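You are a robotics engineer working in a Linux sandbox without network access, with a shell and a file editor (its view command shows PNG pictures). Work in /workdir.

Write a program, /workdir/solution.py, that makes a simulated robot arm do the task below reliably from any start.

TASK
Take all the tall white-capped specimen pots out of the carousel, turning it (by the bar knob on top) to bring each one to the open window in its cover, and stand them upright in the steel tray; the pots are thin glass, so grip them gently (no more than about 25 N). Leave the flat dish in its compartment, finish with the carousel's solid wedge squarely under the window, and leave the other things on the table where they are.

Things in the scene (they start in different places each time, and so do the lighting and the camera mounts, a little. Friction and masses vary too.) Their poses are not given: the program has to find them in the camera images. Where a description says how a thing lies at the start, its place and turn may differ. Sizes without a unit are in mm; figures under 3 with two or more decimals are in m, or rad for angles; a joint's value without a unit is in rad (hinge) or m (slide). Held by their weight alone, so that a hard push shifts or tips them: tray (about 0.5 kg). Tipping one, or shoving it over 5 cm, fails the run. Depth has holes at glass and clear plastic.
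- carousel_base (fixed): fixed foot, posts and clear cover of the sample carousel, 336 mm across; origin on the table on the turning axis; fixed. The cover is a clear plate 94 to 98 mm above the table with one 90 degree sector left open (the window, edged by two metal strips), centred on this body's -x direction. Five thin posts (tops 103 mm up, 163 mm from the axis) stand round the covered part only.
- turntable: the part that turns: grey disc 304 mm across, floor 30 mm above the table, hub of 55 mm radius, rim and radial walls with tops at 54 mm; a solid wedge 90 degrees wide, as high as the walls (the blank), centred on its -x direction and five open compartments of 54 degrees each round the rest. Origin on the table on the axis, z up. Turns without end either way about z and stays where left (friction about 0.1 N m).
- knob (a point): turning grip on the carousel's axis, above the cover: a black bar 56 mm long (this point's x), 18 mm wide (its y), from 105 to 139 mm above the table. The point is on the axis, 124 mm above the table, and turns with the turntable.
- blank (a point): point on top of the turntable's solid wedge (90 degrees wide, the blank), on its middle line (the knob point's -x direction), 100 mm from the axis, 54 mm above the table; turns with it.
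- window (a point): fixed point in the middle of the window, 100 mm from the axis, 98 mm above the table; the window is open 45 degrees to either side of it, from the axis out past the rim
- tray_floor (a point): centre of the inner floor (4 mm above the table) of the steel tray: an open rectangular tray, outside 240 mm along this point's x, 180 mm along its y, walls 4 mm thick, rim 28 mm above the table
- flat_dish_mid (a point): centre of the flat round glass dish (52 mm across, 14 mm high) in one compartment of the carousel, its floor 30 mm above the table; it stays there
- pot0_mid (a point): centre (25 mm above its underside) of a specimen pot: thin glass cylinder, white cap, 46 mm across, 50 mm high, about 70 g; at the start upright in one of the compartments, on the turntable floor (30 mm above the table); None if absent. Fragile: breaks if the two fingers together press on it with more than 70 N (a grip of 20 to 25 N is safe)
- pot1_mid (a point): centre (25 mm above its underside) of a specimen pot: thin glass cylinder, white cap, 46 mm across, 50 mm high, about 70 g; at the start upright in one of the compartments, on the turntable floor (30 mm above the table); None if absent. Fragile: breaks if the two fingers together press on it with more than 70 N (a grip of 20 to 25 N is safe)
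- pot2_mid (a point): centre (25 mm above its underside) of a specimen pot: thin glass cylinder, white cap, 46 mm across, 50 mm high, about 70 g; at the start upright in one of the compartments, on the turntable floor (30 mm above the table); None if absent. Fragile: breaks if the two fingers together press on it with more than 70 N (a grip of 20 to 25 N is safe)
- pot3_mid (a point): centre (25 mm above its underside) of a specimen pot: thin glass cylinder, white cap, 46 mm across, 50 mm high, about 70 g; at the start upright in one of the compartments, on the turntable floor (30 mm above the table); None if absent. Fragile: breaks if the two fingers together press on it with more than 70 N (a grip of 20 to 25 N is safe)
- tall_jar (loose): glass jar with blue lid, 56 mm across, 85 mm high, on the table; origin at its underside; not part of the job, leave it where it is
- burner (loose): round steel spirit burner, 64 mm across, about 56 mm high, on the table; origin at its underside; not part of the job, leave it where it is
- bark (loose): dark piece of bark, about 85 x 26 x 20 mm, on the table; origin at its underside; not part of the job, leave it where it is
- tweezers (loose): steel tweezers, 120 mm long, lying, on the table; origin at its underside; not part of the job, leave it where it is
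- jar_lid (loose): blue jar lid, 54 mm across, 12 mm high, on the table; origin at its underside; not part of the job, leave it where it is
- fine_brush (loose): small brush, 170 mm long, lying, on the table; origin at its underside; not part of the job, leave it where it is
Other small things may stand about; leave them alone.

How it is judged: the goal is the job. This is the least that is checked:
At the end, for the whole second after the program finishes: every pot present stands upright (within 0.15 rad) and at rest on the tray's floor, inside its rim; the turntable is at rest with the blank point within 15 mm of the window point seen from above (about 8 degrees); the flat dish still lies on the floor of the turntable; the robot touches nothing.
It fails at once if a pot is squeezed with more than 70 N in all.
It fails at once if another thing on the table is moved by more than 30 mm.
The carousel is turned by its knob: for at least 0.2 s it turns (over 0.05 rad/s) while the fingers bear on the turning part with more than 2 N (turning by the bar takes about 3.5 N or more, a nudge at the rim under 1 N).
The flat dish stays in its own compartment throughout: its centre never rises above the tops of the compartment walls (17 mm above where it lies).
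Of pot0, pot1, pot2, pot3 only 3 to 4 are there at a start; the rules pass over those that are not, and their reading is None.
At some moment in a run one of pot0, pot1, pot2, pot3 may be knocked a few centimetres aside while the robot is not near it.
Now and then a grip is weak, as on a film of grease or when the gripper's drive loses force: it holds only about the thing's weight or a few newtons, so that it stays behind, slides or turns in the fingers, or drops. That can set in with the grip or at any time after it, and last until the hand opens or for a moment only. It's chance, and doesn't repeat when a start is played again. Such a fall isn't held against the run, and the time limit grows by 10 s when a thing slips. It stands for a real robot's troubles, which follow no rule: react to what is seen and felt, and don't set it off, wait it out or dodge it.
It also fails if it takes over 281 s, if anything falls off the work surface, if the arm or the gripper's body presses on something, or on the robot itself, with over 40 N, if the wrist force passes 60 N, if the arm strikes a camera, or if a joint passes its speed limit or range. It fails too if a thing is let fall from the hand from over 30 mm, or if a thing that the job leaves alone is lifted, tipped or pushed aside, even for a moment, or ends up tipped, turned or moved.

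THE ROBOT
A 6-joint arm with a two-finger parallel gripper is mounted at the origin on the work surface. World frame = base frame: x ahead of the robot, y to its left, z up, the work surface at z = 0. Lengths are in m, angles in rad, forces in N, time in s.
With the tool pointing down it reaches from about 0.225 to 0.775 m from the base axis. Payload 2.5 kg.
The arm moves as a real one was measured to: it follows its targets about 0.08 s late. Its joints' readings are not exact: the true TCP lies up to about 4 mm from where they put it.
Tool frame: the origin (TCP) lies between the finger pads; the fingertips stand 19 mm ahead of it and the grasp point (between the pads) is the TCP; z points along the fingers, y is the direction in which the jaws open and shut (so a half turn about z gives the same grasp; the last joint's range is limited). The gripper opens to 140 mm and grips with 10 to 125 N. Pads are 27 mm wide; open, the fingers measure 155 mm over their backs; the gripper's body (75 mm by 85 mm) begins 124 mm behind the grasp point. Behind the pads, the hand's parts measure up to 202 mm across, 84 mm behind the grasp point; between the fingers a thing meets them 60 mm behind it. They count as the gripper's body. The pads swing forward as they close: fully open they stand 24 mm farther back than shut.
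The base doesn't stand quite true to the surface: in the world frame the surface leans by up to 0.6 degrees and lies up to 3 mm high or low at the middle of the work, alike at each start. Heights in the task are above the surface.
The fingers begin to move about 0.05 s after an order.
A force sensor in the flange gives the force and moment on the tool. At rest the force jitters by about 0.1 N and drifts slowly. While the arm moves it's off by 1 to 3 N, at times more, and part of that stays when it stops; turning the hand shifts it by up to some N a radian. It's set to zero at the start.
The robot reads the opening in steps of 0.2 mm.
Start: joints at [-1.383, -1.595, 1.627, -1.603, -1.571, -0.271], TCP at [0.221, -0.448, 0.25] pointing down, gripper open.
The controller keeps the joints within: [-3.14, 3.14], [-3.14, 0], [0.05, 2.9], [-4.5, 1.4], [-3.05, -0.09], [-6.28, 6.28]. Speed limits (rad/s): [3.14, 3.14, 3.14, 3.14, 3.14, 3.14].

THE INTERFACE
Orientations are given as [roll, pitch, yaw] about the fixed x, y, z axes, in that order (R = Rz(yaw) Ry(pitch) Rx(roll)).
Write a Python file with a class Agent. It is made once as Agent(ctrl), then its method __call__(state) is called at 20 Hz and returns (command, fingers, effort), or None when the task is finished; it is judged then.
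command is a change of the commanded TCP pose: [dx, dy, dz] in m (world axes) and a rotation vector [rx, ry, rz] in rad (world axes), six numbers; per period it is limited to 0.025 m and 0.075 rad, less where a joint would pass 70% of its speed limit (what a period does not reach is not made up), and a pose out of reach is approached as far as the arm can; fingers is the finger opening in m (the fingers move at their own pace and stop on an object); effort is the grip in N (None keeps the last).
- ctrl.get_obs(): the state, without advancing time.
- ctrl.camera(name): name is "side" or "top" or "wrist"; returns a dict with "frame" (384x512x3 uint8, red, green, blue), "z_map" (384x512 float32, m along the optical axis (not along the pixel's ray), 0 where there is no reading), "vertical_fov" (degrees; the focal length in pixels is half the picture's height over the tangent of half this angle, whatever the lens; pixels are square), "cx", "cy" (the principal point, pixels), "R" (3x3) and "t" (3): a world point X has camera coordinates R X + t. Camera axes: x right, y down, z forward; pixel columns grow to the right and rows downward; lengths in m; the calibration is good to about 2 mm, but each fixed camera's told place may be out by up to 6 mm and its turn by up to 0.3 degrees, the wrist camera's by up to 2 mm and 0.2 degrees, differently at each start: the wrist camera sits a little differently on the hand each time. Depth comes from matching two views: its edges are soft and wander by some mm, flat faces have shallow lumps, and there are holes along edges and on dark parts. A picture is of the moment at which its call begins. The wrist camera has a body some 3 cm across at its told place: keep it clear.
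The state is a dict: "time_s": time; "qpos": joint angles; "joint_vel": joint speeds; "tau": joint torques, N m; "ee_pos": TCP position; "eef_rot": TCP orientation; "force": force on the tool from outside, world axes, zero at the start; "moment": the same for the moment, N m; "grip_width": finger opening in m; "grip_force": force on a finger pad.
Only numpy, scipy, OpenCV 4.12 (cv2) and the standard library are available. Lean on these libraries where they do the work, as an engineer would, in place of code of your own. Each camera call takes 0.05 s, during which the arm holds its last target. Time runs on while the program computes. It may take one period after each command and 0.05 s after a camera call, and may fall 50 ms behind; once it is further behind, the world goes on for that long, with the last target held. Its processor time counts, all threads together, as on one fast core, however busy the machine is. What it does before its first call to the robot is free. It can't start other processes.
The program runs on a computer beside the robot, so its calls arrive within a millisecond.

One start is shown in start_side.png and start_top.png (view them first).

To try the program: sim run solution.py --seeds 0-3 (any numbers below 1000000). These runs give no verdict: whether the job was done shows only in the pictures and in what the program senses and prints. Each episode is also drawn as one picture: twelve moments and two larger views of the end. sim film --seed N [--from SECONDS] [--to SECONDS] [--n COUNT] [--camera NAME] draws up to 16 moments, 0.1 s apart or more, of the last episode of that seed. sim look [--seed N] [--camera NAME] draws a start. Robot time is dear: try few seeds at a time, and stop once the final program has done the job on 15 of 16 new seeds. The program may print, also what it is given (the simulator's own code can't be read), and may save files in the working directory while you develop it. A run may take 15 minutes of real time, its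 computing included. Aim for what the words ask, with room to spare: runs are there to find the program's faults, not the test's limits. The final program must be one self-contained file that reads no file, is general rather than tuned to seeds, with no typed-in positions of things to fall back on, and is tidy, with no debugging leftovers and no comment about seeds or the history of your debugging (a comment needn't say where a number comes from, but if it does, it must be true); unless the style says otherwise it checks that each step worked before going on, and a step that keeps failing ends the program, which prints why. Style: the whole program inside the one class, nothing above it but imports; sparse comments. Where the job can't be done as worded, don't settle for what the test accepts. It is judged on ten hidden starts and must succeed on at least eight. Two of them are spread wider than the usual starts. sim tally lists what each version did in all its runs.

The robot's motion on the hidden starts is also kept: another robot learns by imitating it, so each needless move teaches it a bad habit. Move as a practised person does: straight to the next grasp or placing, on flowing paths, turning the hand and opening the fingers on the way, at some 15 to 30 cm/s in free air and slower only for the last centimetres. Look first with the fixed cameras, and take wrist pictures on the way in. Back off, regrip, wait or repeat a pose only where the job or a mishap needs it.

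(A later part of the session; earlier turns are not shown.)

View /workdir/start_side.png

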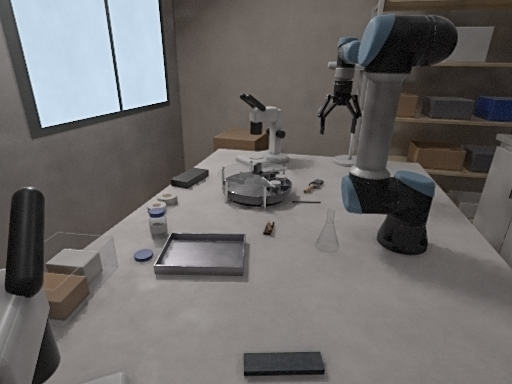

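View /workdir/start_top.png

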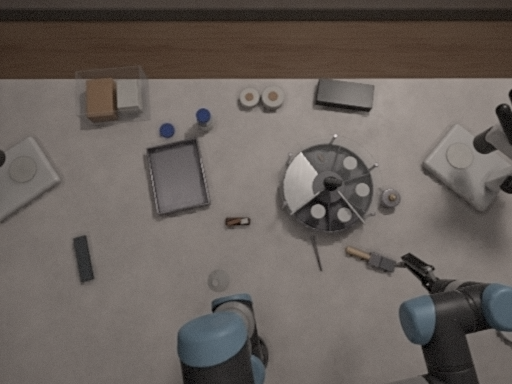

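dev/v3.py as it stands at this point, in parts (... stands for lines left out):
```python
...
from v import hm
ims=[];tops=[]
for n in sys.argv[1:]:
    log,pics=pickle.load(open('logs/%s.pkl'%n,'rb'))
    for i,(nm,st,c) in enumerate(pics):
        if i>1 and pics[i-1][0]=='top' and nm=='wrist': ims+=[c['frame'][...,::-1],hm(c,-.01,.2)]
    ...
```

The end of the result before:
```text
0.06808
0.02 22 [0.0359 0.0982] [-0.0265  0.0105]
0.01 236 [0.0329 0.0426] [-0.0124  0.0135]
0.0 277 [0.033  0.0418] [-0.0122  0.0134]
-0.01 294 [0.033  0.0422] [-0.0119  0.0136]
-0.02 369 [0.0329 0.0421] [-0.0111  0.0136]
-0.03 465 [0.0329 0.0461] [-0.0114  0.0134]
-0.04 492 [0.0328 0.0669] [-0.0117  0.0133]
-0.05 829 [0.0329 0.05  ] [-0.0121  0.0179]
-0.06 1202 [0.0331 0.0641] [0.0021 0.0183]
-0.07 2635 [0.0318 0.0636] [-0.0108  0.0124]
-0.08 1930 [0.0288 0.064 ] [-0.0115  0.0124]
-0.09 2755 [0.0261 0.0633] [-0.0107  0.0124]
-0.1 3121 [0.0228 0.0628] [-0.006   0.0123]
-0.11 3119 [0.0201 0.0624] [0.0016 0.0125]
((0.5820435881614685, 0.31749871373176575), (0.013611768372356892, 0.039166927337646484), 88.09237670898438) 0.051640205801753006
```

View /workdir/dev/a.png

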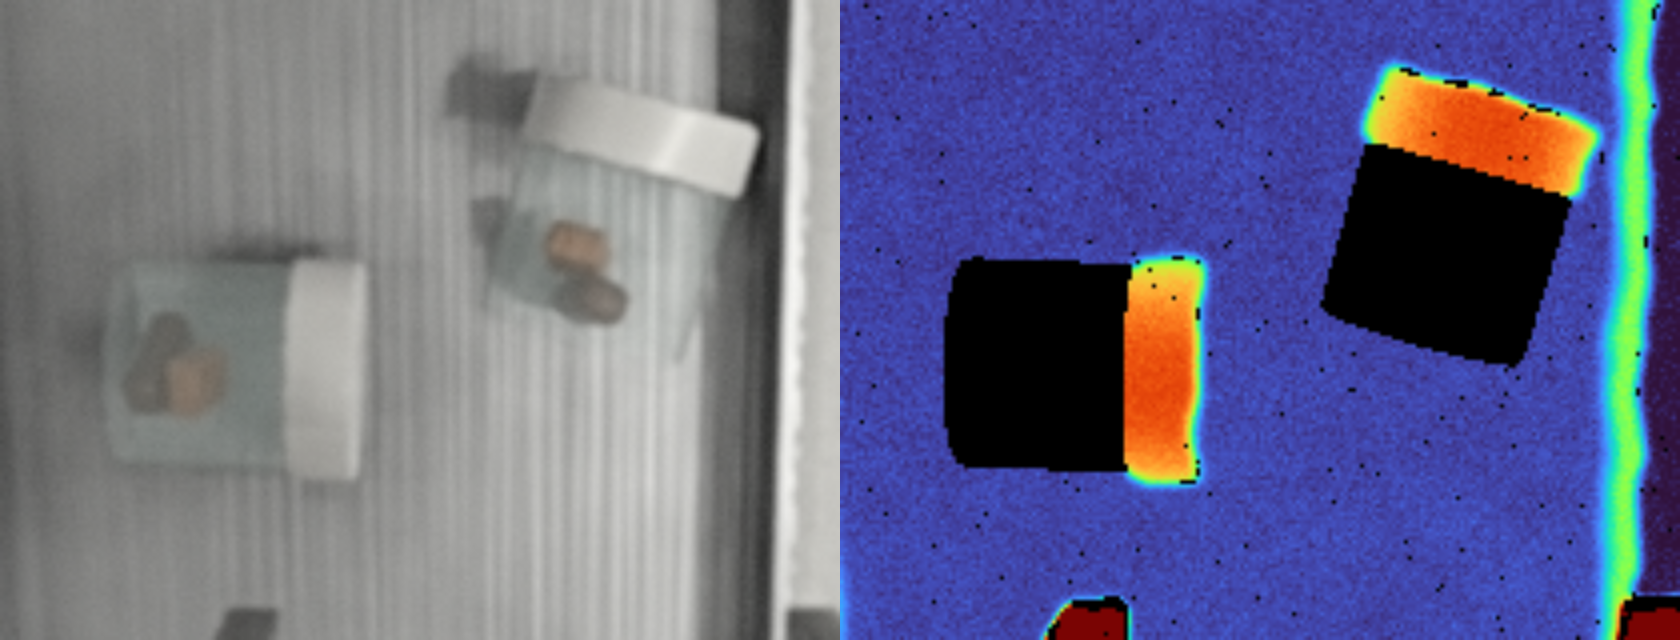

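```bash
cd /workdir; cp solution.py dev/v1.py; cat > solution.py <<'E'
import itertools

import cv2
import numpy as np
from scipy import interpolate, ndimage, optimize
from scipy.spatial import ConvexHull
from scipy.spatial.transform import Rotation


class Agent:
    """Empties the specimen carousel into the tray, then closes its window with the blank.

    A hand pose is [x, y, z, yaw, tilt] in the world, and the hand's path is a sum of overlapping
    smooth strokes. Heights of things are above the table. A pot is (centre, heading, lean): its
    axis leans from upright, cap first, towards the heading.
    """

    DT, RAMP = 0.05, 0.4
    SPEED, TURN_RATE, TILT_RATE = 0.27, 1.25, 0.8
    OPEN, EFFORT, TIP, LOOK_HEIGHT = 0.068, 20.0, 0.019, 0.178
    POT_R, POT_H, CAP_H, GRIP_DEPTH = 0.023, 0.050, 0.014, 0.003
    DECK, WALLS, COVER, POSTS, KNOB_TOP, KNOB_GRIP = 0.030, 0.054, 0.096, 0.103, 0.139, 0.132
    TABLE_R, COVER_R, BAYS = 0.152, 0.168, np.radians([-108, -54, 0, 54, 108])
    TRAY_HALF, TRAY_FLOOR, TRAY_RIM = np.array([0.116, 0.086]), 0.004, 0.028
    MAP_ORIGIN, MAP_RES, MAP_SHAPE = np.array([0.0, -0.8]), 0.0025, (640, 380)

    def __init__(self, ctrl):
        cv2.setNumThreads(1)
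        self.ctrl = ctrl
        self.pose, self.strokes, self.tick = None, [], 0
        self.fingers, self.load = 0.14, np.zeros((0, 3))
        self.plane, self.top_shift, self.knob_sightings = np.zeros(3), np.zeros(3), 0
        self.bias_fit, self.tare = np.array([0j, 0.05]), np.zeros(3)
        self.in_bays, self.in_tray, self.mishaps = {}, [], 0
        self.job = self._job()

    def __call__(self, state):
        self.state = state
        if self.pose is None:
            self.home = np.r_[state["ee_pos"], state["eef_rot"][2], 0.0]
            self.pose, self.goal = self.home.copy(), self.home.copy()
        try:
            next(self.job)
        except StopIteration:
            print(f"Done: {len(self.in_tray)} pots in the tray, blank {np.degrees(self._off_window(np.pi)):.1f} deg off")
            return None
        except RuntimeError as reason:
            print(f"Stopped: {reason}")
            return None
        self.tick += 1
        self.strokes = [s for s in self.strokes if self._now() < s[1] + s[2]]
        pose = self.goal + sum(rest(self._progress(self._now() - t0, span)) for rest, t0, span in self.strokes)
        turn = (self._attitude(pose) * self._attitude(self.pose).inv()).as_rotvec()
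        self.step, self.pose = pose - self.pose, pose
        return np.r_[self.step[:3], turn], self.fingers, self.EFFORT

    # The job

    def _job(self):
        self._survey()
        while True:
            if len(self.in_bays) + len(self.in_tray) < self.total:
                yield from self._retrieve()
            elif self.in_bays:
                yield from self._unload(self._next_bay())
            elif (yield from self._close_window()):
                return

    def _mishap(self, what):
        self.mishaps += 1
        if self.mishaps > 10:
            raise RuntimeError(f"too many mishaps, the last: {what}")
        print(f"{self.state['time_s']:.1f} s: {what}")

    def _off_window(self, direction):
        return self._wrap(self.window - self.angle - direction)

    def _next_bay(self):
        """First bay of the shortest round of turns that ends with the blank in the window."""
        def cost(order):
            first = abs(self._off_window(np.angle(self.in_bays[order[0]])))
            return first + 2 * (first > 0.22) + np.abs(self._wrap(np.diff([*self.BAYS[list(order)], np.pi]))).sum()

        return min(itertools.permutations(self.in_bays), key=cost)[0]

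    def _unload(self, bay):
        if abs(self._off_window(np.angle(self.in_bays[bay]))) > 0.22:
            yield from self._turn(self.BAYS[bay])
        xy = self._from_turntable(self.in_bays[bay])
        across = self._nearest_yaw(self.window)
        arrive = self._travel(xy, self.LOOK_HEIGHT - 0.015, np.clip(self.goal[3], across - 0.35, across + 0.35))
        yield from self._until(arrive - 0.25)
        del self.in_bays[bay]
        caps = self._caps(self._picture("wrist"), self.DECK + self.POT_H, xy, 0.05)
        pot = (caps[0] - [0, 0, self.POT_H / 2], 0.0, 0.0) if caps else None
        grasp = self._plan_grasp(pot) if caps else None
        if grasp is None:
            return self._mishap("no pot to be gripped in the window")
        self._stroke(xy=grasp["pose"][:2], yaw=grasp["pose"][3])
        yield from self._move_pot(pot, grasp, self._end() - 0.4)

    def _close_window(self):
        yield from self._turn(np.pi)
        yield from self._until(self._stroke(z=self._ground(self.axis) + self.LOOK_HEIGHT + 0.02))
        if not self._see_knob(self._picture("wrist")) or abs(self._off_window(np.pi)) > 0.05:
            self._mishap("the blank is not seen square under the window")
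            return False
        self._see_tray(self._picture("top"))
        return len(self.in_tray) >= self.total

    def _turn(self, direction):
        """Brings a direction on the turntable to the middle of the window."""
        while abs(self._off_window(direction)) > 0.03:
            yaw = self._nearest_yaw(self.angle, self._off_window(direction))
            yield from self._until(self._travel(self.axis, self.LOOK_HEIGHT, yaw) - 0.2)
            for _ in range(4):
                if self._see_knob(self._picture("wrist")):
                    break
                yield from self._until(self._now() + 0.1)
            else:
                raise RuntimeError("the knob is not where it should be")
            yaw += self._wrap(self.angle - yaw, np.pi)
            self._stroke(xy=self.axis, yaw=yaw)
            self._stroke(z=self._ground(self.axis) + self.KNOB_GRIP, speed=0.15)
            yield from self._arrive()
            held = yield from self._grip(0.018)
            end = self._stroke(yaw=yaw + self._off_window(direction)) if held else 0
            while held and self._now() < end + 0.1:
                self._comply()
                yield
                held = abs(self.state["grip_width"] - 0.018) < 0.004
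            self._halt()
            yield from self._release()
            self.angle += self.goal[3] - yaw
            if not held:
                self._mishap("the knob slipped")
                self.angle = self.angle if abs(self._off_window(direction)) > 0.03 else self.angle + 0.06

    def _move_pot(self, pot, grasp, start):
        """From above the grasp: takes the pot and sets it down."""
        self._lower(grasp["pose"][2], start)
        yield from self._arrive()
        if not (yield from self._grip(grasp["width"])):
            yield from self._release()
            return self._mishap("the grip missed the pot")
        self.load = self._pot_in_hand(pot, grasp["pose"])
        pose = self._plan_place(grasp)
        if pose is None:
            self.load = self.load[:0]
            yield from self._release()
            raise RuntimeError("no room to set the pot down")
        placed = yield from self._set_down(pose)
        spot = (pose[:3] + self._attitude(pose).apply(self.load.mean(0)))[:2]
        self.load = self.load[:0]
        if not placed:
            self._halt()
            self._mishap("the pot slipped out of the fingers")
        elif grasp["stand"]:
            self.in_tray.append(spot)
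        yield from self._release(look=placed)

    def _set_down(self, pose):
        width = self.state["grip_width"]

        def holding():
            return self.state["grip_width"] > width - 0.006

        arrive = self._travel(pose[:2], pose[2] - self._ground(pose) + 0.035, pose[3], pose[4])
        if not (yield from self._until(arrive - 0.4, holding)):
            return False
        z = pose[2] + self._height_error(self._picture("wrist"), pose)
        if not (yield from self._until(self._lower(z + 0.002, arrive - 0.25), holding)):
            return False
        self._zero_force()
        while holding() and self._force()[2] < 2.5 and self.goal[2] > z - 0.008:
            self.goal[2] -= 0.0007
            yield
        self.goal[2] = max(self.goal[2], self.state["ee_pos"][2] - 0.0005)
        return holding()

    # Pots that have got away

    def _retrieve(self):
        cam, spot = yield from self._search()
        caps = self._caps(cam, spot[2], spot[:2], 0.02) if cam else []
        pot = (caps[0] - [0, 0, self.POT_H / 2], 0.0, 0.0) if caps else (yield from self._inspect(spot))
        if pot is None:
            return self._mishap("cannot make out how the pot lies")
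        centre, _, lean = pot
        print(f"Found a pot at {np.round(centre, 3)}, leaning {np.degrees(lean):.0f} deg")
        if lean == 0 and self._within_tray(centre[:2]) and centre[2] < self.TRAY_FLOOR + self.POT_H / 2 + 0.006:
            return self.in_tray.append(centre[:2])
        grasp = self._plan_grasp(pot)
        if grasp is None:
            self._mishap("no room for the fingers round the pot")
            place = complex(*(centre[:2] - self.axis)) * np.exp(-1j * self.angle)
            if abs(place) < self.TABLE_R and centre[2] < self.WALLS + 0.01:
                yield from self._turn(np.angle(place))
                yield from self._until(self._travel(self._from_turntable(place), self.LOOK_HEIGHT, self.goal[3]))
            return
        pose = grasp["pose"]
        arrive = self._travel(pose[:2], centre[2] + 0.065, pose[3], pose[4], keep_off=centre)
        yield from self._move_pot(pot, grasp, arrive - 0.2)

    def _search(self):
        """Looks from where the hand is, then from higher up, then with the arm out of the way."""
        here = self.goal[:2].copy()
        for xy, height in ((here, 0.15), (here, 0.3), (self.home[:2], 0.3)):
            height = max(height, self.goal[2] - self._ground(xy))
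            yield from self._until(self._travel(xy, height, self.goal[3]) + 0.1)
            for name in ("wrist", "top"):
                cam = self._picture(name)
                spots = self._strays(cam)
                if spots:
                    return cam if name == "wrist" else None, spots[0]
        raise RuntimeError("a pot is missing and nowhere to be seen")

    def _inspect(self, spot):
        """Holds the camera over the pot until it lies still, and returns how it lies."""
        last = None
        for _ in range(12):
            views = [np.r_[spot[:2] - self._rot(a) @ [0.06, 0], a] for a in self.goal[3] + np.pi * np.array([0, -0.5, 0.5, -1, 1])]
            view = min(views, key=lambda v: not (0.24 < np.hypot(*v[:2]) < 0.76 and abs(v[2]) < 5))
            if np.linalg.norm(view - self.goal[[0, 1, 3]]) > 0.015:
                yield from self._until(self._travel(view[:2], max(spot[2] + 0.09, 0.165), view[2]))
            yield from self._until(self._now() + 0.2)
            cam = self._picture("wrist")
            spots = self._strays(cam)
            if not spots:
                return None
            spot = min(spots, key=lambda s: np.linalg.norm(s[:2] - spot[:2]))
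            if last is not None and np.linalg.norm(spot - last) < 0.002:
                return self._see_pose(cam, spot)
            last = spot
        return None

    # Planning against the relief

    def _plan_grasp(self, pot):
        """The handiest grasp with room for the hand, and the tilt at which it stands or lays the pot."""
        centre, heading, lean = pot
        options = []

        def offer(point, yaw, tilt, end_tilt, stand, width, cost):
            yaw = self._nearest_yaw(yaw, period=2 * np.pi)
            pose = np.r_[point[:2], point[2] + self._ground(point), yaw, tilt]
            cost += 0.1 * abs(yaw - self.goal[3])
            options.append({"pose": pose, "end_tilt": end_tilt, "stand": stand, "width": width, "cost": cost})

        across, quarter = 2 * self.POT_R, np.pi / 4
        if lean == 0:
            for yaw in self.goal[3] + np.radians(np.arange(-90, 91, 15)):
                offer(centre + [0, 0, self.POT_H / 2 - self.GRIP_DEPTH], yaw, 0, 0, True, across, 0)
        elif lean > 3 * quarter:
            for yaw, side in itertools.product(np.radians(np.arange(0, 360, 20)), (-1, 1)):
                offer(centre + [0, 0, 0.006], yaw, side * quarter, -side * quarter, False, across, 0)
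        else:
            neck = centre + 0.008 * self._axis_of(heading, lean)
            for side, yaw in ((1, heading), (-1, heading + np.pi)):
                for less, rise in itertools.product((0, 0.2), (0.005, 0.011)):
                    tilt = lean / 2 - less
                    offer(neck + [0, 0, rise], yaw, side * tilt, side * (tilt - lean), True, across, 2 * less + 30 * rise)
                offer(centre + [0, 0, 0.012], yaw, 0, side * (np.pi / 2 - lean), False, across, 2)
                for rise in (0.012, 0.018, 0.024) if abs(lean - np.pi / 2) < 0.3 else ():
                    offer(centre + [0, 0, rise], yaw + np.pi / 2, 0, 0, False, self.POT_H, 2 + 10 * rise)
        poses = np.array([o["pose"] for o in options])
        reachable, hand = self._reachable(poses), self._hand(self.OPEN)
        for margin in (0.008, 0.003):
            free = reachable & (self._lift_needed(poses, hand, self._relief(margin)) < 0.002)
            if free.any():
                return min(itertools.compress(options, free), key=lambda o: o["cost"])
        return None

    def _plan_place(self, grasp):
        """The hand's pose for standing the held pot in the tray, or for laying it down in the open."""
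        relief = self._relief(0.008)
        if grasp["stand"]:
            corners = np.array(list(itertools.product((-0.055, 0.055), (-0.04, 0.04))))
            others = np.array(list(itertools.product(np.linspace(-0.08, 0.08, 7), np.linspace(-0.05, 0.05, 5))))
            spots = self._from_tray(np.r_[corners, others])
            cost = 3.0 * (np.arange(len(spots)) >= 4) - 10 * np.linalg.norm(spots - self.goal[:2], axis=1)
            for other in self.in_tray:
                cost += 300 * np.clip(0.07 - np.linalg.norm(spots - other, axis=1), 0, None)
            floor = self.TRAY_FLOOR
        else:
            spots = self.goal[:2] + np.array(list(itertools.product(np.linspace(-0.3, 0.3, 41), repeat=2)))
            spots = spots[self._look_up(self._relief(0.062), spots) < 0.006]
            cost = 10 * np.linalg.norm(spots - self.goal[:2], axis=1) + 20 * np.abs(np.hypot(*spots.T) - 0.45)
            floor = 0.0
        turns = np.radians(np.arange(-180, 181, 30))
        turns = turns[np.abs(self.goal[3] + turns) < 5.3]
        hand = self._hand(self.OPEN)
        for index in np.argsort(cost)[:60]:
            poses = np.array([[*spots[index], 0, self.goal[3] + t, grasp["end_tilt"]] for t in sorted(turns, key=abs)])
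            load = self._attitude(poses).as_matrix() @ self.load.T
            poses[:, :2] -= load.mean(2)[:, :2]
            poses[:, 2] = self._ground(spots[index]) + floor - load[:, 2].min(1)
            free = self._reachable(poses) & (self._lift_needed(poses, np.r_[hand, self.load], relief) < 0.002)
            if free.any():
                return poses[np.argmax(free)]
        return None

    def _plan_route(self, end, keep_off):
        """Shortest clear path to a pose: taut over obstacles and, with a pot in hand, bowed round them."""
        s = np.linspace(0, 1, 31)[:, None]
        chord = end - self.goal
        side = np.r_[-chord[1], chord[0], 0, 0, 0] / max(np.hypot(*chord[:2]), 0.2)
        bows = itertools.product((0.1, 0.35), np.linspace(-0.3, 0.3, 13)) if len(self.load) else [(0.5, 0)]
        flat = chord * [1, 1, 0, 0, 0]
        paths = np.array([self.goal + s * chord + 2 * s * (1 - s) * ((along - 0.5) * flat + out * side) for along, out in bows])
        body = np.r_[self._hand(self.state["grip_width"] if len(self.load) else self.OPEN), self.load]
        relief = self._relief(0.012, keep_off)
        lift = self._lift_needed(paths.reshape(-1, 5), body[::2], relief).reshape(len(paths), -1)
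        paths[..., 2] += ndimage.maximum_filter1d(lift + 0.012, 3, axis=1).clip(0)
        length = np.linalg.norm(np.diff(paths[..., :2], axis=1), axis=2).sum(1)
        path = paths[np.argmin(length + 3 * paths[..., 2].max(1) + 10 * ~self._reachable(paths[:, 15]))]
        outline = np.r_[np.c_[s, path[:, 2]], [[0, -1], [1, -1]]]
        taut = np.sort([i for i in ConvexHull(outline).vertices if i < len(s)])
        path[:, 2] = np.interp(s[:, 0], s[taut, 0], path[taut, 2])
        path[1:-1, 2] = np.convolve(path[:, 2], [0.25, 0.5, 0.25], "valid")
        return path

    def _hand(self, opening):
        """Points on the fingers, linkage, body and camera, in the tool frame."""
        half = opening / 2
        pads = itertools.product(np.linspace(-0.0135, 0.0135, 4), (half, half + 0.008), np.linspace(self.TIP - 0.002, -0.035, 5))
        links = itertools.product((-0.018, 0.018), half + np.linspace(0, 0.034, 3), (-0.055, -0.08, -0.105))
        body = itertools.product((-0.04, 0, 0.04), (0.015, 0.045), (-0.124, -0.17, -0.22))
        camera = itertools.product((0.06, 0.095), (0.025,), (-0.185, -0.225))
        one_side = np.array([*pads, *links, *body, *camera])
        return np.r_[one_side, one_side[::-1] * [1, -1, 1]]

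    def _pot_in_hand(self, pot, pose):
        centre, heading, lean = pot
        angles = np.linspace(0, 2 * np.pi, 13)[1:]
        rims = np.array([[self.POT_R * np.cos(a), self.POT_R * np.sin(a), h * self.POT_H / 2] for h in (-1, 1) for a in angles])
        points = Rotation.from_euler("yz", [lean, heading]).apply(rims) + centre + [0, 0, self._ground(centre)]
        return self._attitude(pose).inv().apply(points - pose[:3])

    def _lift_needed(self, poses, points, relief):
        world = points @ self._attitude(poses).as_matrix().transpose(0, 2, 1) + poses[:, None, :3]
        return (self._look_up(relief, world[..., :2]) - world[..., 2]).max(1) + self._ground(poses)

    def _reachable(self, poses):
        wrist = poses[:, :3] - self._attitude(poses).apply([0, 0, 0.325])
        radii = np.c_[np.hypot(*poses[:, :2].T), np.hypot(*wrist[:, :2].T)]
        return ((radii > 0.25) & (radii < 0.775)).all(1)

    def _relief(self, margin, keep_off=None):
        """Height map of all that is known to be on the table, widened by a margin."""
        relief = self.clutter.copy()
        shapes = [(self._from_tray(np.array([[1, 1], [1, -1], [-1, -1], [-1, 1]]) * (self.TRAY_HALF + wall)), height)
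                  for wall, height in ((0.004, self.TRAY_RIM), (0, self.TRAY_FLOOR))]
        shapes += [(self._arc(xy, self.POT_R), self.TRAY_FLOOR + self.POT_H) for xy in self.in_tray]
        shapes += [(self._arc(self.axis, self.TABLE_R), self.WALLS)]
        shapes += [(self._arc(self._from_turntable(p), self.POT_R), self.DECK + self.POT_H) for p in self.in_bays.values()]
        shapes += [] if keep_off is None else [(self._arc(keep_off[:2], 0.03), keep_off[2] + 0.03)]
        cover = self._arc(self.axis, self.COVER_R, self.window + np.radians(44), self.window + np.radians(316))
        shapes += [(np.r_[cover, [self.axis]], self.POSTS), (self._arc(self.axis, 0.029), self.KNOB_TOP)]
        for outline, height in shapes:
            cv2.fillPoly(relief, [self._cells(outline)], height)
        size = 2 * round(margin / self.MAP_RES) + 1
        return cv2.dilate(relief, cv2.getStructuringElement(cv2.MORPH_ELLIPSE if size < 20 else cv2.MORPH_RECT, (size, size)))

    def _cells(self, xy):
        cells = np.rint((np.nan_to_num(xy) - self.top_shift[:2] - self.MAP_ORIGIN) / self.MAP_RES).astype("i4")
        return cells.clip(0, np.array(self.MAP_SHAPE[::-1], "i4") - 1)

    def _look_up(self, relief, xy):
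        cells = self._cells(xy)
        return relief[cells[..., 1], cells[..., 0]]

    # Fingers and force

    def _grip(self, width):
        """Closes on a thing of known width, checking the tray meanwhile; true if it is felt there."""
        self._zero_force()
        self.fingers = max(width - 0.02, 0.0)
        yield
        self._see_tray(self._picture("top"))
        yield from self._until(self._now() + 0.7, lambda: self.state["grip_force"] < 0.7 * self.EFFORT)
        return abs(self.state["grip_width"] - width) < 0.006

    def _release(self, look=False):
        clear = min(self.state["grip_width"] + 0.008, self.OPEN - 0.002)
        self.fingers = self.OPEN
        yield
        if look:
            self._see_bays(self._picture("top"))
        if (yield from self._until(self._now() + 1.0, lambda: self.state["grip_width"] < clear)):
            raise RuntimeError("the fingers do not open")

    def _force(self):
        """Wrist force, less the part of the sensor's offset that turns with the hand."""
        drift = self.bias_fit[0] / self.bias_fit[1] * self._swing()
        return self.state["force"] - [drift.real, drift.imag, 0] - self.tare

    def _swing(self):
        return np.exp(1j * self.state["eef_rot"][2]) - np.exp(1j * self.home[3])

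    def _zero_force(self):
        if self.goal[4] == 0:
            self.bias_fit += [complex(*self.state["force"][:2]) * self._swing().conjugate(), abs(self._swing()) ** 2]
        self.tare = self.tare + self._force()

    def _comply(self):
        """Gives way to side force, so that the hand finds the knob's true axis."""
        force = self._force()[:2]
        size = np.linalg.norm(force)
        if size > 3:
            self.goal[:2] += force / size * min(3e-5 * (size - 3), 5e-4)

    # Motion

    def _now(self):
        return self.tick * self.DT

    def _end(self):
        return max([t0 + span for _, t0, span in self.strokes], default=self._now())

    def _until(self, time, condition=lambda: True):
        """Lets time pass while a condition holds; true if it held throughout."""
        while condition():
            if self._now() > time - 1e-6:
                return True
            yield
        return False

    def _arrive(self):
        yield from self._until(self._end())
        yield from self._until(self._now() + 0.5, lambda: np.linalg.norm(self.state["ee_pos"] - self.goal[:3]) > 0.002)
        if np.linalg.norm(self.state["ee_pos"] - self.goal[:3]) > 0.008:
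            raise RuntimeError("the hand cannot get to its goal")

    def _progress(self, t, span):
        ramp = min(self.RAMP, span / 2)

        def ramped(u):
            v = min(max(u, 0), ramp)
            return v / 2 - ramp / (2 * np.pi) * np.sin(np.pi * v / ramp) + max(u - ramp, 0)

        return min(max((ramped(t) - ramped(t - span + ramp)) / (span - ramp), 0), 1)

    def _follow(self, path, start=0, speed=SPEED):
        """Adds a stroke along poses that begin at the goal; returns the time at which it ends."""
        steps = np.abs(np.diff(path, axis=0))
        times = np.c_[np.linalg.norm(steps[:, :3], axis=1) / speed, steps[:, 3:] / [self.TURN_RATE, self.TILT_RATE]].max(1)
        times = np.r_[0, np.cumsum(times + 1e-6)]
        start = max(start, self._now())
        if times[-1] < 1e-3:
            return start
        span = times[-1] + self.RAMP if times[-1] > self.RAMP else max(2 * np.sqrt(times[-1] * self.RAMP), 0.3)
        self.goal = path[-1].copy()
        self.strokes.append((interpolate.make_interp_spline(times / times[-1], path - path[-1], k=1), start, span))
        return start + span

    def _stroke(self, xy=None, z=None, yaw=None, start=0, speed=SPEED):
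        end = self.goal.copy()
        for index, value in ((slice(2), xy), (2, z), (3, yaw)):
            if value is not None:
                end[index] = value
        return self._follow(np.array([self.goal, end]), start, speed)

    def _travel(self, xy, height, yaw, tilt=0.0, keep_off=None):
        """Lifts clear and, rounding the corner, crosses to a pose; returns the time of arrival."""
        if not len(self.load):
            self.fingers = self.OPEN
        path = self._plan_route(np.r_[xy, self._ground(xy) + height, yaw, tilt], keep_off)
        risen = self._stroke(z=path[0, 2])
        return self._follow(path, risen - 0.27)

    def _lower(self, z, start):
        if self.goal[2] > z + 0.02:
            start = self._stroke(z=z + 0.012, start=start) - 0.3
        return self._stroke(z=z, start=start, speed=0.06)

    def _halt(self):
        """Drops the rest of the path and brakes smoothly."""
        if self.strokes:
            glide = self.step / self.DT * 0.2
            self.goal = self.pose + glide / 2
            self.strokes = [(lambda s: glide * (s - 1), self._now() - 0.2, 0.4)]

    def _nearest_yaw(self, yaw, then=0.0, period=np.pi):
        """The equivalent yaw nearest the present one that keeps the last joint in range, also after a turn."""
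        yaws = self._wrap(yaw, period) + period * np.arange(-2, 3)
        return min(yaws, key=lambda a: abs(a - self.goal[3]) + 10 * (max(abs(a), abs(a + then)) > 4.8))

    # Geometry

    @staticmethod
    def _attitude(poses):
        return Rotation.from_euler("xyz", np.stack([np.full_like(poses[..., 4], np.pi), poses[..., 4], poses[..., 3]], -1))

    @staticmethod
    def _axis_of(heading, lean):
        return np.array([np.sin(lean) * np.cos(heading), np.sin(lean) * np.sin(heading), np.cos(lean)])

    @staticmethod
    def _wrap(angle, period=2 * np.pi):
        return (angle + period / 2) % period - period / 2

    @staticmethod
    def _rot(angle):
        return np.array([[np.cos(angle), -np.sin(angle)], [np.sin(angle), np.cos(angle)]])

    @staticmethod
    def _arc(centre, radius, first=0, last=2 * np.pi):
        angles = np.linspace(first, last, 40)
        return centre + radius * np.c_[np.cos(angles), np.sin(angles)]

    def _ground(self, xy):
        return xy[..., 0] * float(self.plane[0]) + xy[..., 1] * float(self.plane[1]) + float(self.plane[2])

    def _from_turntable(self, place):
        return self.axis + self._rot(self.angle) @ [place.real, place.imag]

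    def _from_tray(self, xy):
        return xy @ self._rot(self.tray[2]).T + self.tray[:2]

    def _within_tray(self, xy, inset=0.0):
        return (np.abs((xy - self.tray[:2]) @ self._rot(self.tray[2])) < self.TRAY_HALF - inset).all(-1)

    # Pictures

    def _picture(self, name):
        raw = self.ctrl.camera(name)
        depth, rot = raw["z_map"], np.asarray(raw["R"])
        rows, cols = depth.shape
        focal = rows / 2 / np.tan(np.radians(raw["vertical_fov"]) / 2)
        lens = np.array([[focal, 0, raw["cx"]], [0, focal, raw["cy"]], [0, 0, 1]]) @ rot
        eye = -rot.T @ raw["t"] + (self.top_shift if name == "top" else 0)
        grid = np.dstack([*np.meshgrid(np.arange(cols, dtype="f4"), np.arange(rows, dtype="f4")), np.ones_like(depth)])
        rays = cv2.transform(grid, np.linalg.inv(lens))
        pts = rays * np.where(depth > 0, depth, np.nan)[..., None] + eye.astype("f4")
        pts[..., 2] -= self._ground(pts)
        gray = cv2.cvtColor(raw["frame"], cv2.COLOR_RGB2GRAY)
        return {"pts": pts, "rays": rays, "gray": gray, "hole": depth == 0, "lens": lens, "eye": eye}

    def _sample(self, cam, image, xy, height):
        """Values of an image at a grid of places on a level; NaN outside the picture."""
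        uv = (np.dstack([xy, self._ground(xy) + height]) - cam["eye"]) @ cam["lens"].T
        uv = (uv[..., :2] / uv[..., 2:]).astype("f4")
        return cv2.remap(image.astype("f4"), uv, None, cv2.INTER_LINEAR, borderValue=np.nan)

    def _on_level(self, cam, rays, height):
        return cam["eye"][:2] + rays[:, :2] * (height + self._ground(cam["eye"]) - cam["eye"][2]) / rays[:, 2:]

    @staticmethod
    def _opened(mask, size):
        return cv2.morphologyEx(mask.astype("u1"), cv2.MORPH_OPEN, np.ones((size, size), "u1")) > 0

    @staticmethod
    def _grid(half, res):
        return np.dstack(np.meshgrid(*[np.arange(-round(half / res), round(half / res) + 1) * res] * 2))

    # The first look, with the top camera

    def _survey(self):
        cam = self._picture("top")
        self._find_table(cam)
        self._find_carousel(cam)
        self._find_tray(cam)
        self._map_clutter(cam)
        self.total = 0
        self._see_bays(cam)
        if self.total not in (3, 4):
            raise RuntimeError(f"{self.total} pots are seen in the carousel instead of three or four")

    def _find_table(self, cam):
        pts = cam["pts"][::3, ::3].reshape(-1, 3)
        pts = pts[(np.abs(pts - [0.48, 0, 0]) < [0.28, 0.5, 0.03]).all(1)]
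        design, flat = np.c_[pts[:, :2], np.ones(len(pts))], slice(None)
        for band in (0.010, 0.005, 0.004, 0.004):
            self.plane = np.linalg.lstsq(design[flat], pts[flat, 2], rcond=None)[0]
            flat = np.abs(pts[:, 2] - design @ self.plane) < band
        cam["pts"][..., 2] -= self._ground(cam["pts"])

    def _find_carousel(self, cam):
        """The clear cover is a hole in the depth picture: a disc less the window."""
        outlines = cv2.findContours(self._opened(cam["hole"], 5).astype("u1"), cv2.RETR_EXTERNAL, cv2.CHAIN_APPROX_NONE)[0]
        for outline in sorted(outlines, key=cv2.contourArea, reverse=True)[:4]:
            edge = self._on_level(cam, cam["rays"][outline[:, 0, 1], outline[:, 0, 0]], self.COVER)
            fit = optimize.least_squares(lambda c: np.linalg.norm(edge - c, axis=1) - self.COVER_R + 0.002,
                                         cv2.minEnclosingCircle(edge.astype("f4"))[0], loss="cauchy", f_scale=0.002)
            if np.mean(np.abs(fit.fun) < 0.006) > 0.3 and np.ptp(edge, axis=0).min() > 0.25:
                break
        else:
            raise RuntimeError("the carousel is not in sight")
        self.axis = fit.x
        angles = np.radians(np.arange(360))
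        rings = self.axis + np.linspace(0.062, 0.144, 28)[:, None, None] * np.c_[np.cos(angles), np.sin(angles)]
        self.window = self._quarter(1 - self._sample(cam, cam["hole"], rings, self.COVER).mean(0))
        shade = np.percentile(self._sample(cam, cam["gray"], rings, self.WALLS), 20, axis=0)
        self.angle = self._quarter(np.log(shade + 1)) + np.pi

    @staticmethod
    def _quarter(profile):
        """Direction of the 90 degree sector that stands out of a profile round the axis."""
        near = (np.argmax(ndimage.uniform_filter1d(profile, 91, mode="wrap")) + np.arange(-12, 13)) % 360
        rise = ndimage.gaussian_filter1d(profile, 2, order=1, mode="wrap")
        return np.radians(near[np.argmax((np.roll(rise, 45) - np.roll(rise, -45))[near])])

    def _find_tray(self, cam):
        def off_rim(tray, xy):
            return (np.abs((xy - tray[:2]) @ self._rot(tray[2])) - self.TRAY_HALF - 0.002).max(-1)

        xy = np.dstack(np.meshgrid(np.arange(0.05, 0.95, 0.005), np.arange(-0.75, 0.75, 0.005)))
        raised = np.nan_to_num(self._sample(cam, cam["pts"][..., 2], xy, 0.02)).clip(0, 0.015)
        cell, matches = self._grid(0.16, 0.005), []
        for angle in np.radians(np.arange(0, 180, 4)):
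            beyond = off_rim(np.r_[0, 0, angle], cell)
            pattern, near = np.exp(-(beyond / 0.006) ** 2), beyond < 0.02
            pattern -= pattern.sum() * near / near.sum()
            _, score, _, (u, v) = cv2.minMaxLoc(cv2.matchTemplate(raised, pattern.astype("f4"), cv2.TM_CCORR))
            matches.append((score, *xy[v + len(cell) // 2, u + len(cell) // 2], angle))
        guess = np.array(max(matches)[1:])
        rim = cam["pts"][np.abs(cam["pts"][..., 2] - 0.022) < 0.012][:, :2]
        rim = rim[np.abs(off_rim(guess, rim)) < 0.012]
        if len(rim) < 200:
            raise RuntimeError("the tray is not in sight")
        self.tray = optimize.least_squares(off_rim, guess, args=(rim,), loss="soft_l1", f_scale=0.003).x

    def _map_clutter(self, cam):
        """Heights of the things to be left alone. Glass, which gives no depth, is taken to be tall."""
        pts, glass = cam["pts"], self._opened(cam["hole"], 5)
        solid = self._opened((pts[..., 2] > 0.007) | cam["hole"], 3) & (pts[..., 2] < 0.2)
        cover = np.linalg.norm(self._on_level(cam, cam["rays"][glass], self.COVER) - self.axis, axis=1) < self.COVER_R + 0.012
        glass = self._on_level(cam, cam["rays"][glass][~cover], 0.03)
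        things = np.r_[pts[solid], np.c_[glass, np.full(len(glass), 0.135)]]
        things = things[(np.linalg.norm(things[:, :2] - self.axis, axis=1) > self.COVER_R + 0.012)
                        & ~self._within_tray(things[:, :2], -0.016)]
        self.clutter = np.zeros(self.MAP_SHAPE, "f4")
        cells = self._cells(things[:, :2])
        np.maximum.at(self.clutter, (cells[:, 1], cells[:, 0]), things[:, 2])
        self.clutter = cv2.dilate(self.clutter, np.ones((3, 3), "u1"))

    # Later looks

    def _see_bays(self, cam):
        """Notes the white caps under the cover, as complex places in the turntable's frame."""
        cell = self._grid(0.16, 0.002)
        xy, height = self.axis + cell @ self._rot(self.angle).T, self.DECK + self.POT_H
        shade = cv2.blur(np.log(np.nan_to_num(self._sample(cam, cam["gray"], xy, height)) + 1), (3, 3))
        spokes = self._arc(0, 1)[1::3] / 0.002
        steps = [np.subtract(*[np.roll(shade, np.rint(r * s).astype(int), (0, 1)) for r in (0.018, 0.028)]) for s in spokes]
        contrast = np.sort(steps, axis=0)[2:7].mean(0)
        arm = self._sample(cam, cam["pts"][..., 2] > 0.2, xy, height) > 0
        contrast[cv2.dilate(arm.astype("u1"), np.ones((33, 33), "u1")) > 0] = 0
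        places = cell[..., 0] + 1j * cell[..., 1]
        for bay, middle in enumerate(self.BAYS):
            inside = (np.abs(np.angle(places) - middle) < 0.32) & (np.abs(np.abs(places) - 0.103) < 0.028)
            if contrast[inside].max() > 0.23:
                self.in_bays[bay] = places[inside][np.argmax(contrast[inside])]
        self.total = max(self.total, min(len(self.in_bays) + len(self.in_tray), 4))

    def _see_tray(self, cam):
        """Notes the pots that stand in the tray, keeping those the arm hides."""
        height = self.TRAY_FLOOR + self.POT_H
        seen = [cap[:2] for cap in self._caps(cam, height, self.tray[:2], 0.15) if self._within_tray(cap[:2])]
        hidden = [xy for xy in self.in_tray if all(np.linalg.norm(xy - other) > 0.03 for other in seen)
                  and self._sample(cam, cam["pts"][..., 2] > 0.1, xy + self._grid(0.035, 0.005), height).any()]
        self.in_tray = seen + hidden

    def _caps(self, cam, height, xy, reach):
        """Top centres of the upright pots near a place, nearest first."""
        res = 0.0015
        grid = xy + self._grid(reach + 0.03, res)
        flat = np.abs(cam["pts"][..., 2] - height) < 0.008
        flat = cv2.morphologyEx(flat.astype("u1"), cv2.MORPH_CLOSE, np.ones((3, 3), "u1"))
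        flat = self._opened(self._sample(cam, flat, grid, height) > 0.5, 5)
        room = cv2.distanceTransform(np.pad(flat, 1).astype("u1"), cv2.DIST_L2, 5)[1:-1, 1:-1] * res
        caps = []
        while room.max() > 0.013:
            distance = np.linalg.norm(grid - grid[np.unravel_index(room.argmax(), room.shape)], axis=2)
            own = distance < max(2 * self.POT_R - room.max() + 0.003, room.max())
            centre, radius = cv2.minEnclosingCircle(grid[flat & own].astype("f4"))
            if 0.017 < radius < 0.028 and room.max() < 0.026 and np.linalg.norm(centre - xy) < reach:
                top = self._sample(cam, cam["pts"][..., 2], centre + self._grid(0.012, 0.002), height)
                top = np.median(top[np.abs(top - height) < 0.008])
                eye = cam["eye"] - [0, 0, self._ground(cam["eye"])]
                caps.append(eye + (np.r_[centre, height] - eye) * (eye[2] - top) / (eye[2] - height))
            room[own] = 0
        return sorted(caps, key=lambda cap: np.linalg.norm(cap[:2] - xy))

    def _see_knob(self, cam):
        """Corrects the axis, the table's height and the turntable's angle from a wrist picture of the bar."""
        pts = cam["pts"]
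        near = (np.abs(pts[..., 2] - self.KNOB_TOP) < 0.013) & (np.hypot(*(pts[..., :2] - self.axis.astype("f4")).T).T < 0.05)
        solid = self._opened(cv2.morphologyEx(near.astype("u1"), cv2.MORPH_CLOSE, np.ones((3, 3), "u1")), 7)
        count, labels = cv2.connectedComponents(solid.astype("u1"))
        if count < 2:
            return False
        bar = pts[near & (labels == 1 + np.argmax(np.bincount(labels[solid])[1:]))]
        top = np.percentile(bar[:, 2], 70)
        centre, sides, degrees = cv2.minAreaRect(bar[bar[:, 2] > top - 0.004, :2].copy())
        if abs(max(sides) - 0.056) > 0.004 or abs(min(sides) - 0.018) > 0.004:
            return False
        self.knob_sightings += 1
        shift = np.r_[centre - self.axis, top - self.KNOB_TOP] / min(self.knob_sightings, 2)
        self.angle += self._wrap(np.radians(degrees + 90 * (sides[1] > sides[0])) - self.angle, np.pi)
        self.axis = self.axis + shift[:2]
        self.tray[:2] += shift[:2]
        self.plane[2] += shift[2]
        self.top_shift += shift
        return True

    def _height_error(self, cam, pose):
        """How much higher than planned the held pot will touch down, by the floor and the cap as now seen."""
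        pts = cam["pts"][::3, ::3].reshape(-1, 3)
        pts = pts[(pts[:, 2] < 0.015) & (np.linalg.norm(pts[:, :2] - pose[:2], axis=1) < 0.2)]
        floor = pts[:, 2] - self.TRAY_FLOOR * self._within_tray(pts[:, :2])
        error = np.median(floor) if len(floor) > 200 else 0.0
        if pose[4] == 0 and self.load[:, 2].min() > -0.008:
            tcp = self.state["ee_pos"]
            pts = cam["pts"][::2, ::2].reshape(-1, 3)
            cap = pts[np.linalg.norm(pts[:, :2] - tcp[:2], axis=1) < 0.015, 2] + self._ground(tcp) - tcp[2]
            cap = cap[np.abs(cap + 0.005) < 0.025]
            if len(cap) > 30:
                error += np.clip(-self.load[:, 2].min() - np.median(cap), 0, 0.02)
        return error

    def _novelty(self, cam):
        """Masks of the solid and of the glass that are not in the relief."""
        pts, relief = cam["pts"], self._relief(0.005)
        hand = cv2.dilate((pts[..., 2] > min(self.goal[2] - 0.01, 0.17)).astype("u1"), np.ones((9, 9), "u1")) > 0
        solid = ~hand & (pts[..., 2] > 0.034)
        solid[solid] = pts[solid][:, 2] > self._look_up(relief, pts[solid][:, :2]) + 0.008
        glass = self._opened(cam["hole"], 3) & ~hand
        rays = cam["rays"][glass]
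        glass[glass] = np.all([self._look_up(relief, self._on_level(cam, rays, h)) < max(h - 0.01, self.TRAY_RIM + 0.001)
                               for h in (0.005, 0.025, 0.05, 0.075, 0.1, 0.13)], axis=0)
        return self._opened(solid, 3), self._opened(glass, 3)

    def _strays(self, cam):
        """[x, y, top height] of each new thing as large as a pot, nearest the hand first."""
        solid, glass = self._novelty(cam)
        count, labels = cv2.connectedComponents(cv2.dilate((solid | glass).astype("u1"), np.ones((5, 5), "u1")))
        spots = []
        for label in range(1, count):
            if np.count_nonzero(labels == label) < 80:
                continue
            pts = cam["pts"][solid & (labels == label)]
            top = np.percentile(pts[:, 2], 80) if len(pts) > 15 else self.POT_H
            xy = self._on_level(cam, cam["rays"][(solid | glass) & (labels == label)], top - 0.01)
            area = cv2.contourArea(cv2.convexHull(xy.astype("f4")))
            if 3e-4 < area < 6e-3 and min(cv2.minAreaRect(xy.astype("f4"))[1]) > 0.009 and 0.2 < np.hypot(*xy.mean(0)) < 0.8:
                spots.append(np.r_[xy.mean(0), top, area < 1e-3])
        return [s[:3] for s in sorted(spots, key=lambda s: s[3] + np.linalg.norm(s[:2] - self.goal[:2]))]

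    def _see_pose(self, cam, spot):
        """Fits a pot to the cap's surface, with the glass telling which way it points."""
        caps = self._caps(cam, spot[2], spot[:2], 0.02)
        if caps:
            return caps[0] - [0, 0, self.POT_H / 2], 0.0, 0.0
        solid, _ = self._novelty(cam)
        cap = cam["pts"][solid].astype(float)
        cap = cap[np.linalg.norm(cap[:, :2] - spot[:2], axis=1) < 0.045]
        glass = self._on_level(cam, cam["rays"][self._opened(cam["hole"], 3)], spot[2] - 0.015)
        glass = glass[np.linalg.norm(glass - spot[:2], axis=1) < 0.042]
        if len(glass) < 100:
            return None
        if len(cap) < 100:
            centre, _ = cv2.minEnclosingCircle(glass[np.linalg.norm(glass - spot[:2], axis=1) < 0.03].astype("f4"))
            return np.r_[centre, self.POT_H / 2 + self.TRAY_FLOOR * self._within_tray(centre)], 0.0, np.pi
        cap, glass = cap[::len(cap) // 300 + 1], glass.mean(0)

        def misfit(p):
            axis = self._axis_of(*p[3:])
            along = (cap - p[:3]) @ axis
            radial = np.linalg.norm(cap - p[:3] - along[:, None] * axis, axis=1)
            outside = np.maximum(radial - self.POT_R, np.abs(along - (self.POT_H - self.CAP_H) / 2) - self.CAP_H / 2)
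            return np.r_[outside, 0.5 * (p[:2] - self.CAP_H / 2 * axis[:2] - glass)]

        heading = np.angle(complex(*(cap[:, :2].mean(0) - glass)))
        fits = [optimize.least_squares(misfit, [*spot[:2], spot[2] - self.POT_R, heading, lean], loss="soft_l1",
                                       f_scale=0.001, x_scale=[0.02] * 3 + [1, 1], max_nfev=25) for lean in (0.7, np.pi / 2)]
        fit = min(fits, key=lambda f: f.cost)
        if np.median(np.abs(fit.fun)) > 0.002 or not 0.1 < fit.x[4] < 2.3:
            return None
        return fit.x[:3], fit.x[3], np.pi / 2 if abs(fit.x[4] - np.pi / 2) < 0.15 else fit.x[4]
E
cat > dev/off2.py <<'E'
import sys,pickle,glob,time,numpy as np,cv2
sys.path.insert(0,'/workdir')
from solution import Agent
from off import C
np.set_printoptions(precision=4,suppress=True,linewidth=200)
ims=[]
for n in sys.argv[1:]:
    log,pics=pickle.load(open('logs/%s.pkl'%n,'rb'))
    a=Agent(C({'top':pics[0][2]}));t=time.process_time();a._survey();print(n,a.in_bays.keys(),time.process_time()-t)
    ims.append(cv2.applyColorMap((a._relief(.003)*1700).clip(0,255).astype('u1'),cv2.COLORMAP_TURBO))
    a.in_bays={}
    for nm,st,c in pics:
        a.ctrl.d[nm]=c
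        if nm=='wrist' and np.linalg.norm(st['ee_pos'][:2]-a.axis)<.05 and a._see_knob(a._picture(nm)): break
    for i,(nm,st,c) in enumerate(pics):
        if (i>1 and pics[i-1][0]=='top' and nm=='wrist') or i==len(pics)-1:
            a.ctrl.d[nm]=c;a.goal=np.r_[st['ee_pos'],st['eef_rot'][2],0];cam=a._picture(nm)
            t=time.process_time();S=a._strays(cam);print(' ',nm,st['time_s'],'%.3f'%(time.process_time()-t))
            for s in S:
                t=time.process_time();p=a._see_pose(cam,s) if nm=='wrist' else None;t1=time.process_time()
                g=a._plan_grasp(p) if p else None
                print('     ',s,p and (p[0],np.degrees(p[1:]).round()),g and (g['pose'],g['stand'],g['width']),'%.3f %.3f'%(t1-t,time.process_time()-t1))
cv2.imwrite('dev/a.png',np.hstack(ims))
E
python3 dev/off2.py 15602_6041 15602_6042 15602_6044 15827_10825
```

View /workdir/dev/a.png

```text
15602_6041 dict_keys([0, 1, 2, 4]) 0.20362501200000005
  wrist 8.05 0.070
      [0.5105 0.0345 0.0802] (array([0.5172, 0.0375, 0.0546]), array([0., 0.])) None 0.004 0.008
      [0.3688 0.1122 0.0454] (array([0.3672, 0.1102, 0.023 ]), array([-60.,  90.])) (array([ 0.3712,  0.1033,  0.024 , -1.0501,  0.7854]), True, 0.046) 0.120 0.005
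  wrist 17.25 0.040
      [0.5474 0.178  0.0504] (array([0.5481, 0.178 , 0.0249]), array([0., 0.])) (array([0.5481, 0.178 , 0.0453, 0.0009, 0.    ]), True, 0.046) 0.003 0.005
      [0.3773 0.1144 0.047 ] (array([0.3699, 0.1119, 0.0254]), array([-69.,  90.])) (array([ 0.3728,  0.1045,  0.0264, -1.1967,  0.7854]), True, 0.046) 0.103 0.005
  wrist 26.9 0.022
      [0.5788 0.2988 0.0486] (array([0.5795, 0.2979, 0.0263]), array([84., 90.])) (array([0.5804, 0.3059, 0.031 , 1.4701, 0.5854]), True, 0.046) 0.081 0.005
      [0.5408 0.1818 0.0511] None None 0.086 0.000
  wrist 37.6 0.027
      [0.5507 0.3761 0.0496] (array([0.5518, 0.3765, 0.0275]), array([164.,  90.])) (array([ 0.5518,  0.3765,  0.0395, -1.8437,  0.    ]), False, 0.05) 0.076 0.005
      [0.58   0.2992 0.0494] (array([0.5814, 0.299 , 0.0261]), array([88., 90.])) (array([ 0.5817,  0.307 ,  0.0308, -1.6135, -0.5854]), True, 0.046) 0.073 0.006
      [0.5498 0.1834 0.0518] (array([0.5504, 0.1812, 0.0263]), array([0., 0.])) (array([ 0.5504,  0.1812,  0.0467, -3.1407,  0.    ]), True, 0.046) 0.004 0.005
  top 43.4 0.031
      [0.5435 0.1809 0.0497] None None 0.000 0.000
      [0.363  0.1125 0.047 ] None None 0.000 0.000
      [0.5736 0.3002 0.0476] None None 0.000 0.000
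      [0.5478 0.3772 0.0457] None None 0.000 0.000
15602_6042 dict_keys([0, 1, 2, 3]) 0.17415584200000023
  wrist 7.7 0.068
      [ 0.3981 -0.1631  0.0805] None None 0.137 0.000
      [ 0.3876 -0.2615  0.075 ] (array([ 0.3765, -0.2477,  0.0513]), array([-54.,  90.])) (array([ 0.3765, -0.2477,  0.064 ,  0.6231,  0.    ]), False, 0.05) 0.134 0.005
  wrist 18.9 0.050
      [ 0.4281 -0.015   0.0467] (array([ 0.4247, -0.0172,  0.0165]), array([20., 58.])) None 0.104 0.007
      [ 0.4502 -0.0292  0.05  ] (array([ 0.4288, -0.0166,  0.015 ]), array([217.,  32.])) None 0.136 0.007
  wrist 30.35 0.017
      [ 0.4578 -0.0071  0.0478] None None 0.090 0.000
  wrist 40.3 0.019
      [0.4545 0.0747 0.0482] (array([0.4433, 0.0672, 0.0215]), array([ 7., 74.])) (array([0.451 , 0.0682, 0.0249, 0.1231, 0.6458]), True, 0.046) 0.080 0.005
      [0.5011 0.2789 0.05  ] (array([0.4858, 0.271 , 0.0271]), array([68., 90.])) (array([0.4888, 0.2784, 0.0353, 1.1897, 0.5854]), True, 0.046) 0.088 0.005
      [0.4465 0.002  0.05  ] (array([ 0.4421, -0.0073,  0.025 ]), array([  0., 180.])) (array([ 0.4421, -0.0073,  0.0269, -0.6981, -0.7854]), False, 0.046) 0.018 0.008
  top 46.6 0.030
      [0.4841 0.2717 0.0505] None None 0.000 0.000
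15602_6044 dict_keys([1, 2, 3, 4]) 0.1710275819999998
  wrist 10.7 0.049
      [ 0.4419 -0.1086  0.076 ] (array([ 0.4591, -0.1029,  0.0519]), array([-177.,   90.])) None 0.124 0.009
  wrist 20.3 0.036
      [0.5982 0.1568 0.0444] (array([0.5987, 0.1583, 0.0226]), array([95., 90.])) (array([0.5987, 0.1583, 0.0429, 0.083 , 0.    ]), False, 0.05) 0.081 0.005
  wrist 29.95 0.029
      [0.4828 0.1588 0.0506] None None 0.074 0.000
      [0.6697 0.1586 0.0449] (array([0.6714, 0.1581, 0.0232]), array([88., 90.])) (array([ 0.6714,  0.1581,  0.0438, -0.0322,  0.    ]), False, 0.05) 0.093 0.008
  wrist 39.55 0.022
      [0.4923 0.3192 0.0491] (array([0.4914, 0.3199, 0.0265]), array([96., 90.])) (array([0.4914, 0.3199, 0.0415, 3.245 , 0.    ]), False, 0.05) 0.066 0.006
      [0.4752 0.1573 0.0517] (array([0.4756, 0.156 , 0.0261]), array([0., 0.])) (array([0.4756, 0.156 , 0.0439, 3.0029, 0.    ]), True, 0.046) 0.004 0.005
      [0.6513 0.1564 0.05  ] (array([0.65  , 0.1564, 0.025 ]), array([  0., 180.])) (array([0.65  , 0.1564, 0.0275, 3.1416, 0.7854]), False, 0.046) 0.018 0.011
  top 45.1 0.030
      [0.4762 0.1561 0.0502] None None 0.000 0.000
      [0.6685 0.155  0.0439] None None 0.000 0.000
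      [0.473  0.3174 0.0474] None None 0.000 0.000
15827_10825 dict_keys([0, 2, 3, 4]) 0.17428171400000014
  wrist 10.8 0.026
      [0.5643 0.2578 0.0541] (array([0.565 , 0.2588, 0.0286]), array([0., 0.])) (array([ 0.565 ,  0.2588,  0.0491, -3.0013,  0.    ]), True, 0.046) 0.004 0.006
  wrist 21.2 0.014
      [0.5618 0.2578 0.0529] (array([0.5623, 0.2599, 0.0274]), array([0., 0.])) (array([ 0.5623,  0.2599,  0.0478, -0.5597,  0.    ]), True, 0.046) 0.004 0.006
  wrist 31.75 0.026
      [0.4789 0.2475 0.0543] None None 0.091 0.000
      [0.5652 0.2589 0.0534] (array([0.5651, 0.2591, 0.0279]), array([0., 0.])) (array([ 0.5651,  0.2591,  0.0484, -0.2273,  0.    ]), True, 0.046) 0.004 0.005
  wrist 43.3 0.027
      [0.4694 0.2115 0.0543] (array([0.4688, 0.2108, 0.0288]), array([0., 0.])) (array([0.4688, 0.2108, 0.0482, 2.5821, 0.    ]), True, 0.046) 0.004 0.005
      [0.4178 0.2606 0.0487] (array([0.4179, 0.2603, 0.0264]), array([-111.,   90.])) (array([0.4179, 0.2603, 0.0356, 2.7822, 0.    ]), False, 0.05) 0.082 0.006
      [0.5619 0.2586 0.0536] (array([0.5628, 0.2592, 0.0281]), array([0., 0.])) (array([0.5628, 0.2592, 0.0485, 2.5821, 0.    ]), True, 0.046) 0.004 0.005
  top 48.5 0.032
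      [0.4682 0.2168 0.0529] None None 0.000 0.000
      [0.5622 0.262  0.0532] None None 0.000 0.000
      [0.4142 0.2668 0.0457] None None 0.000 0.000
```

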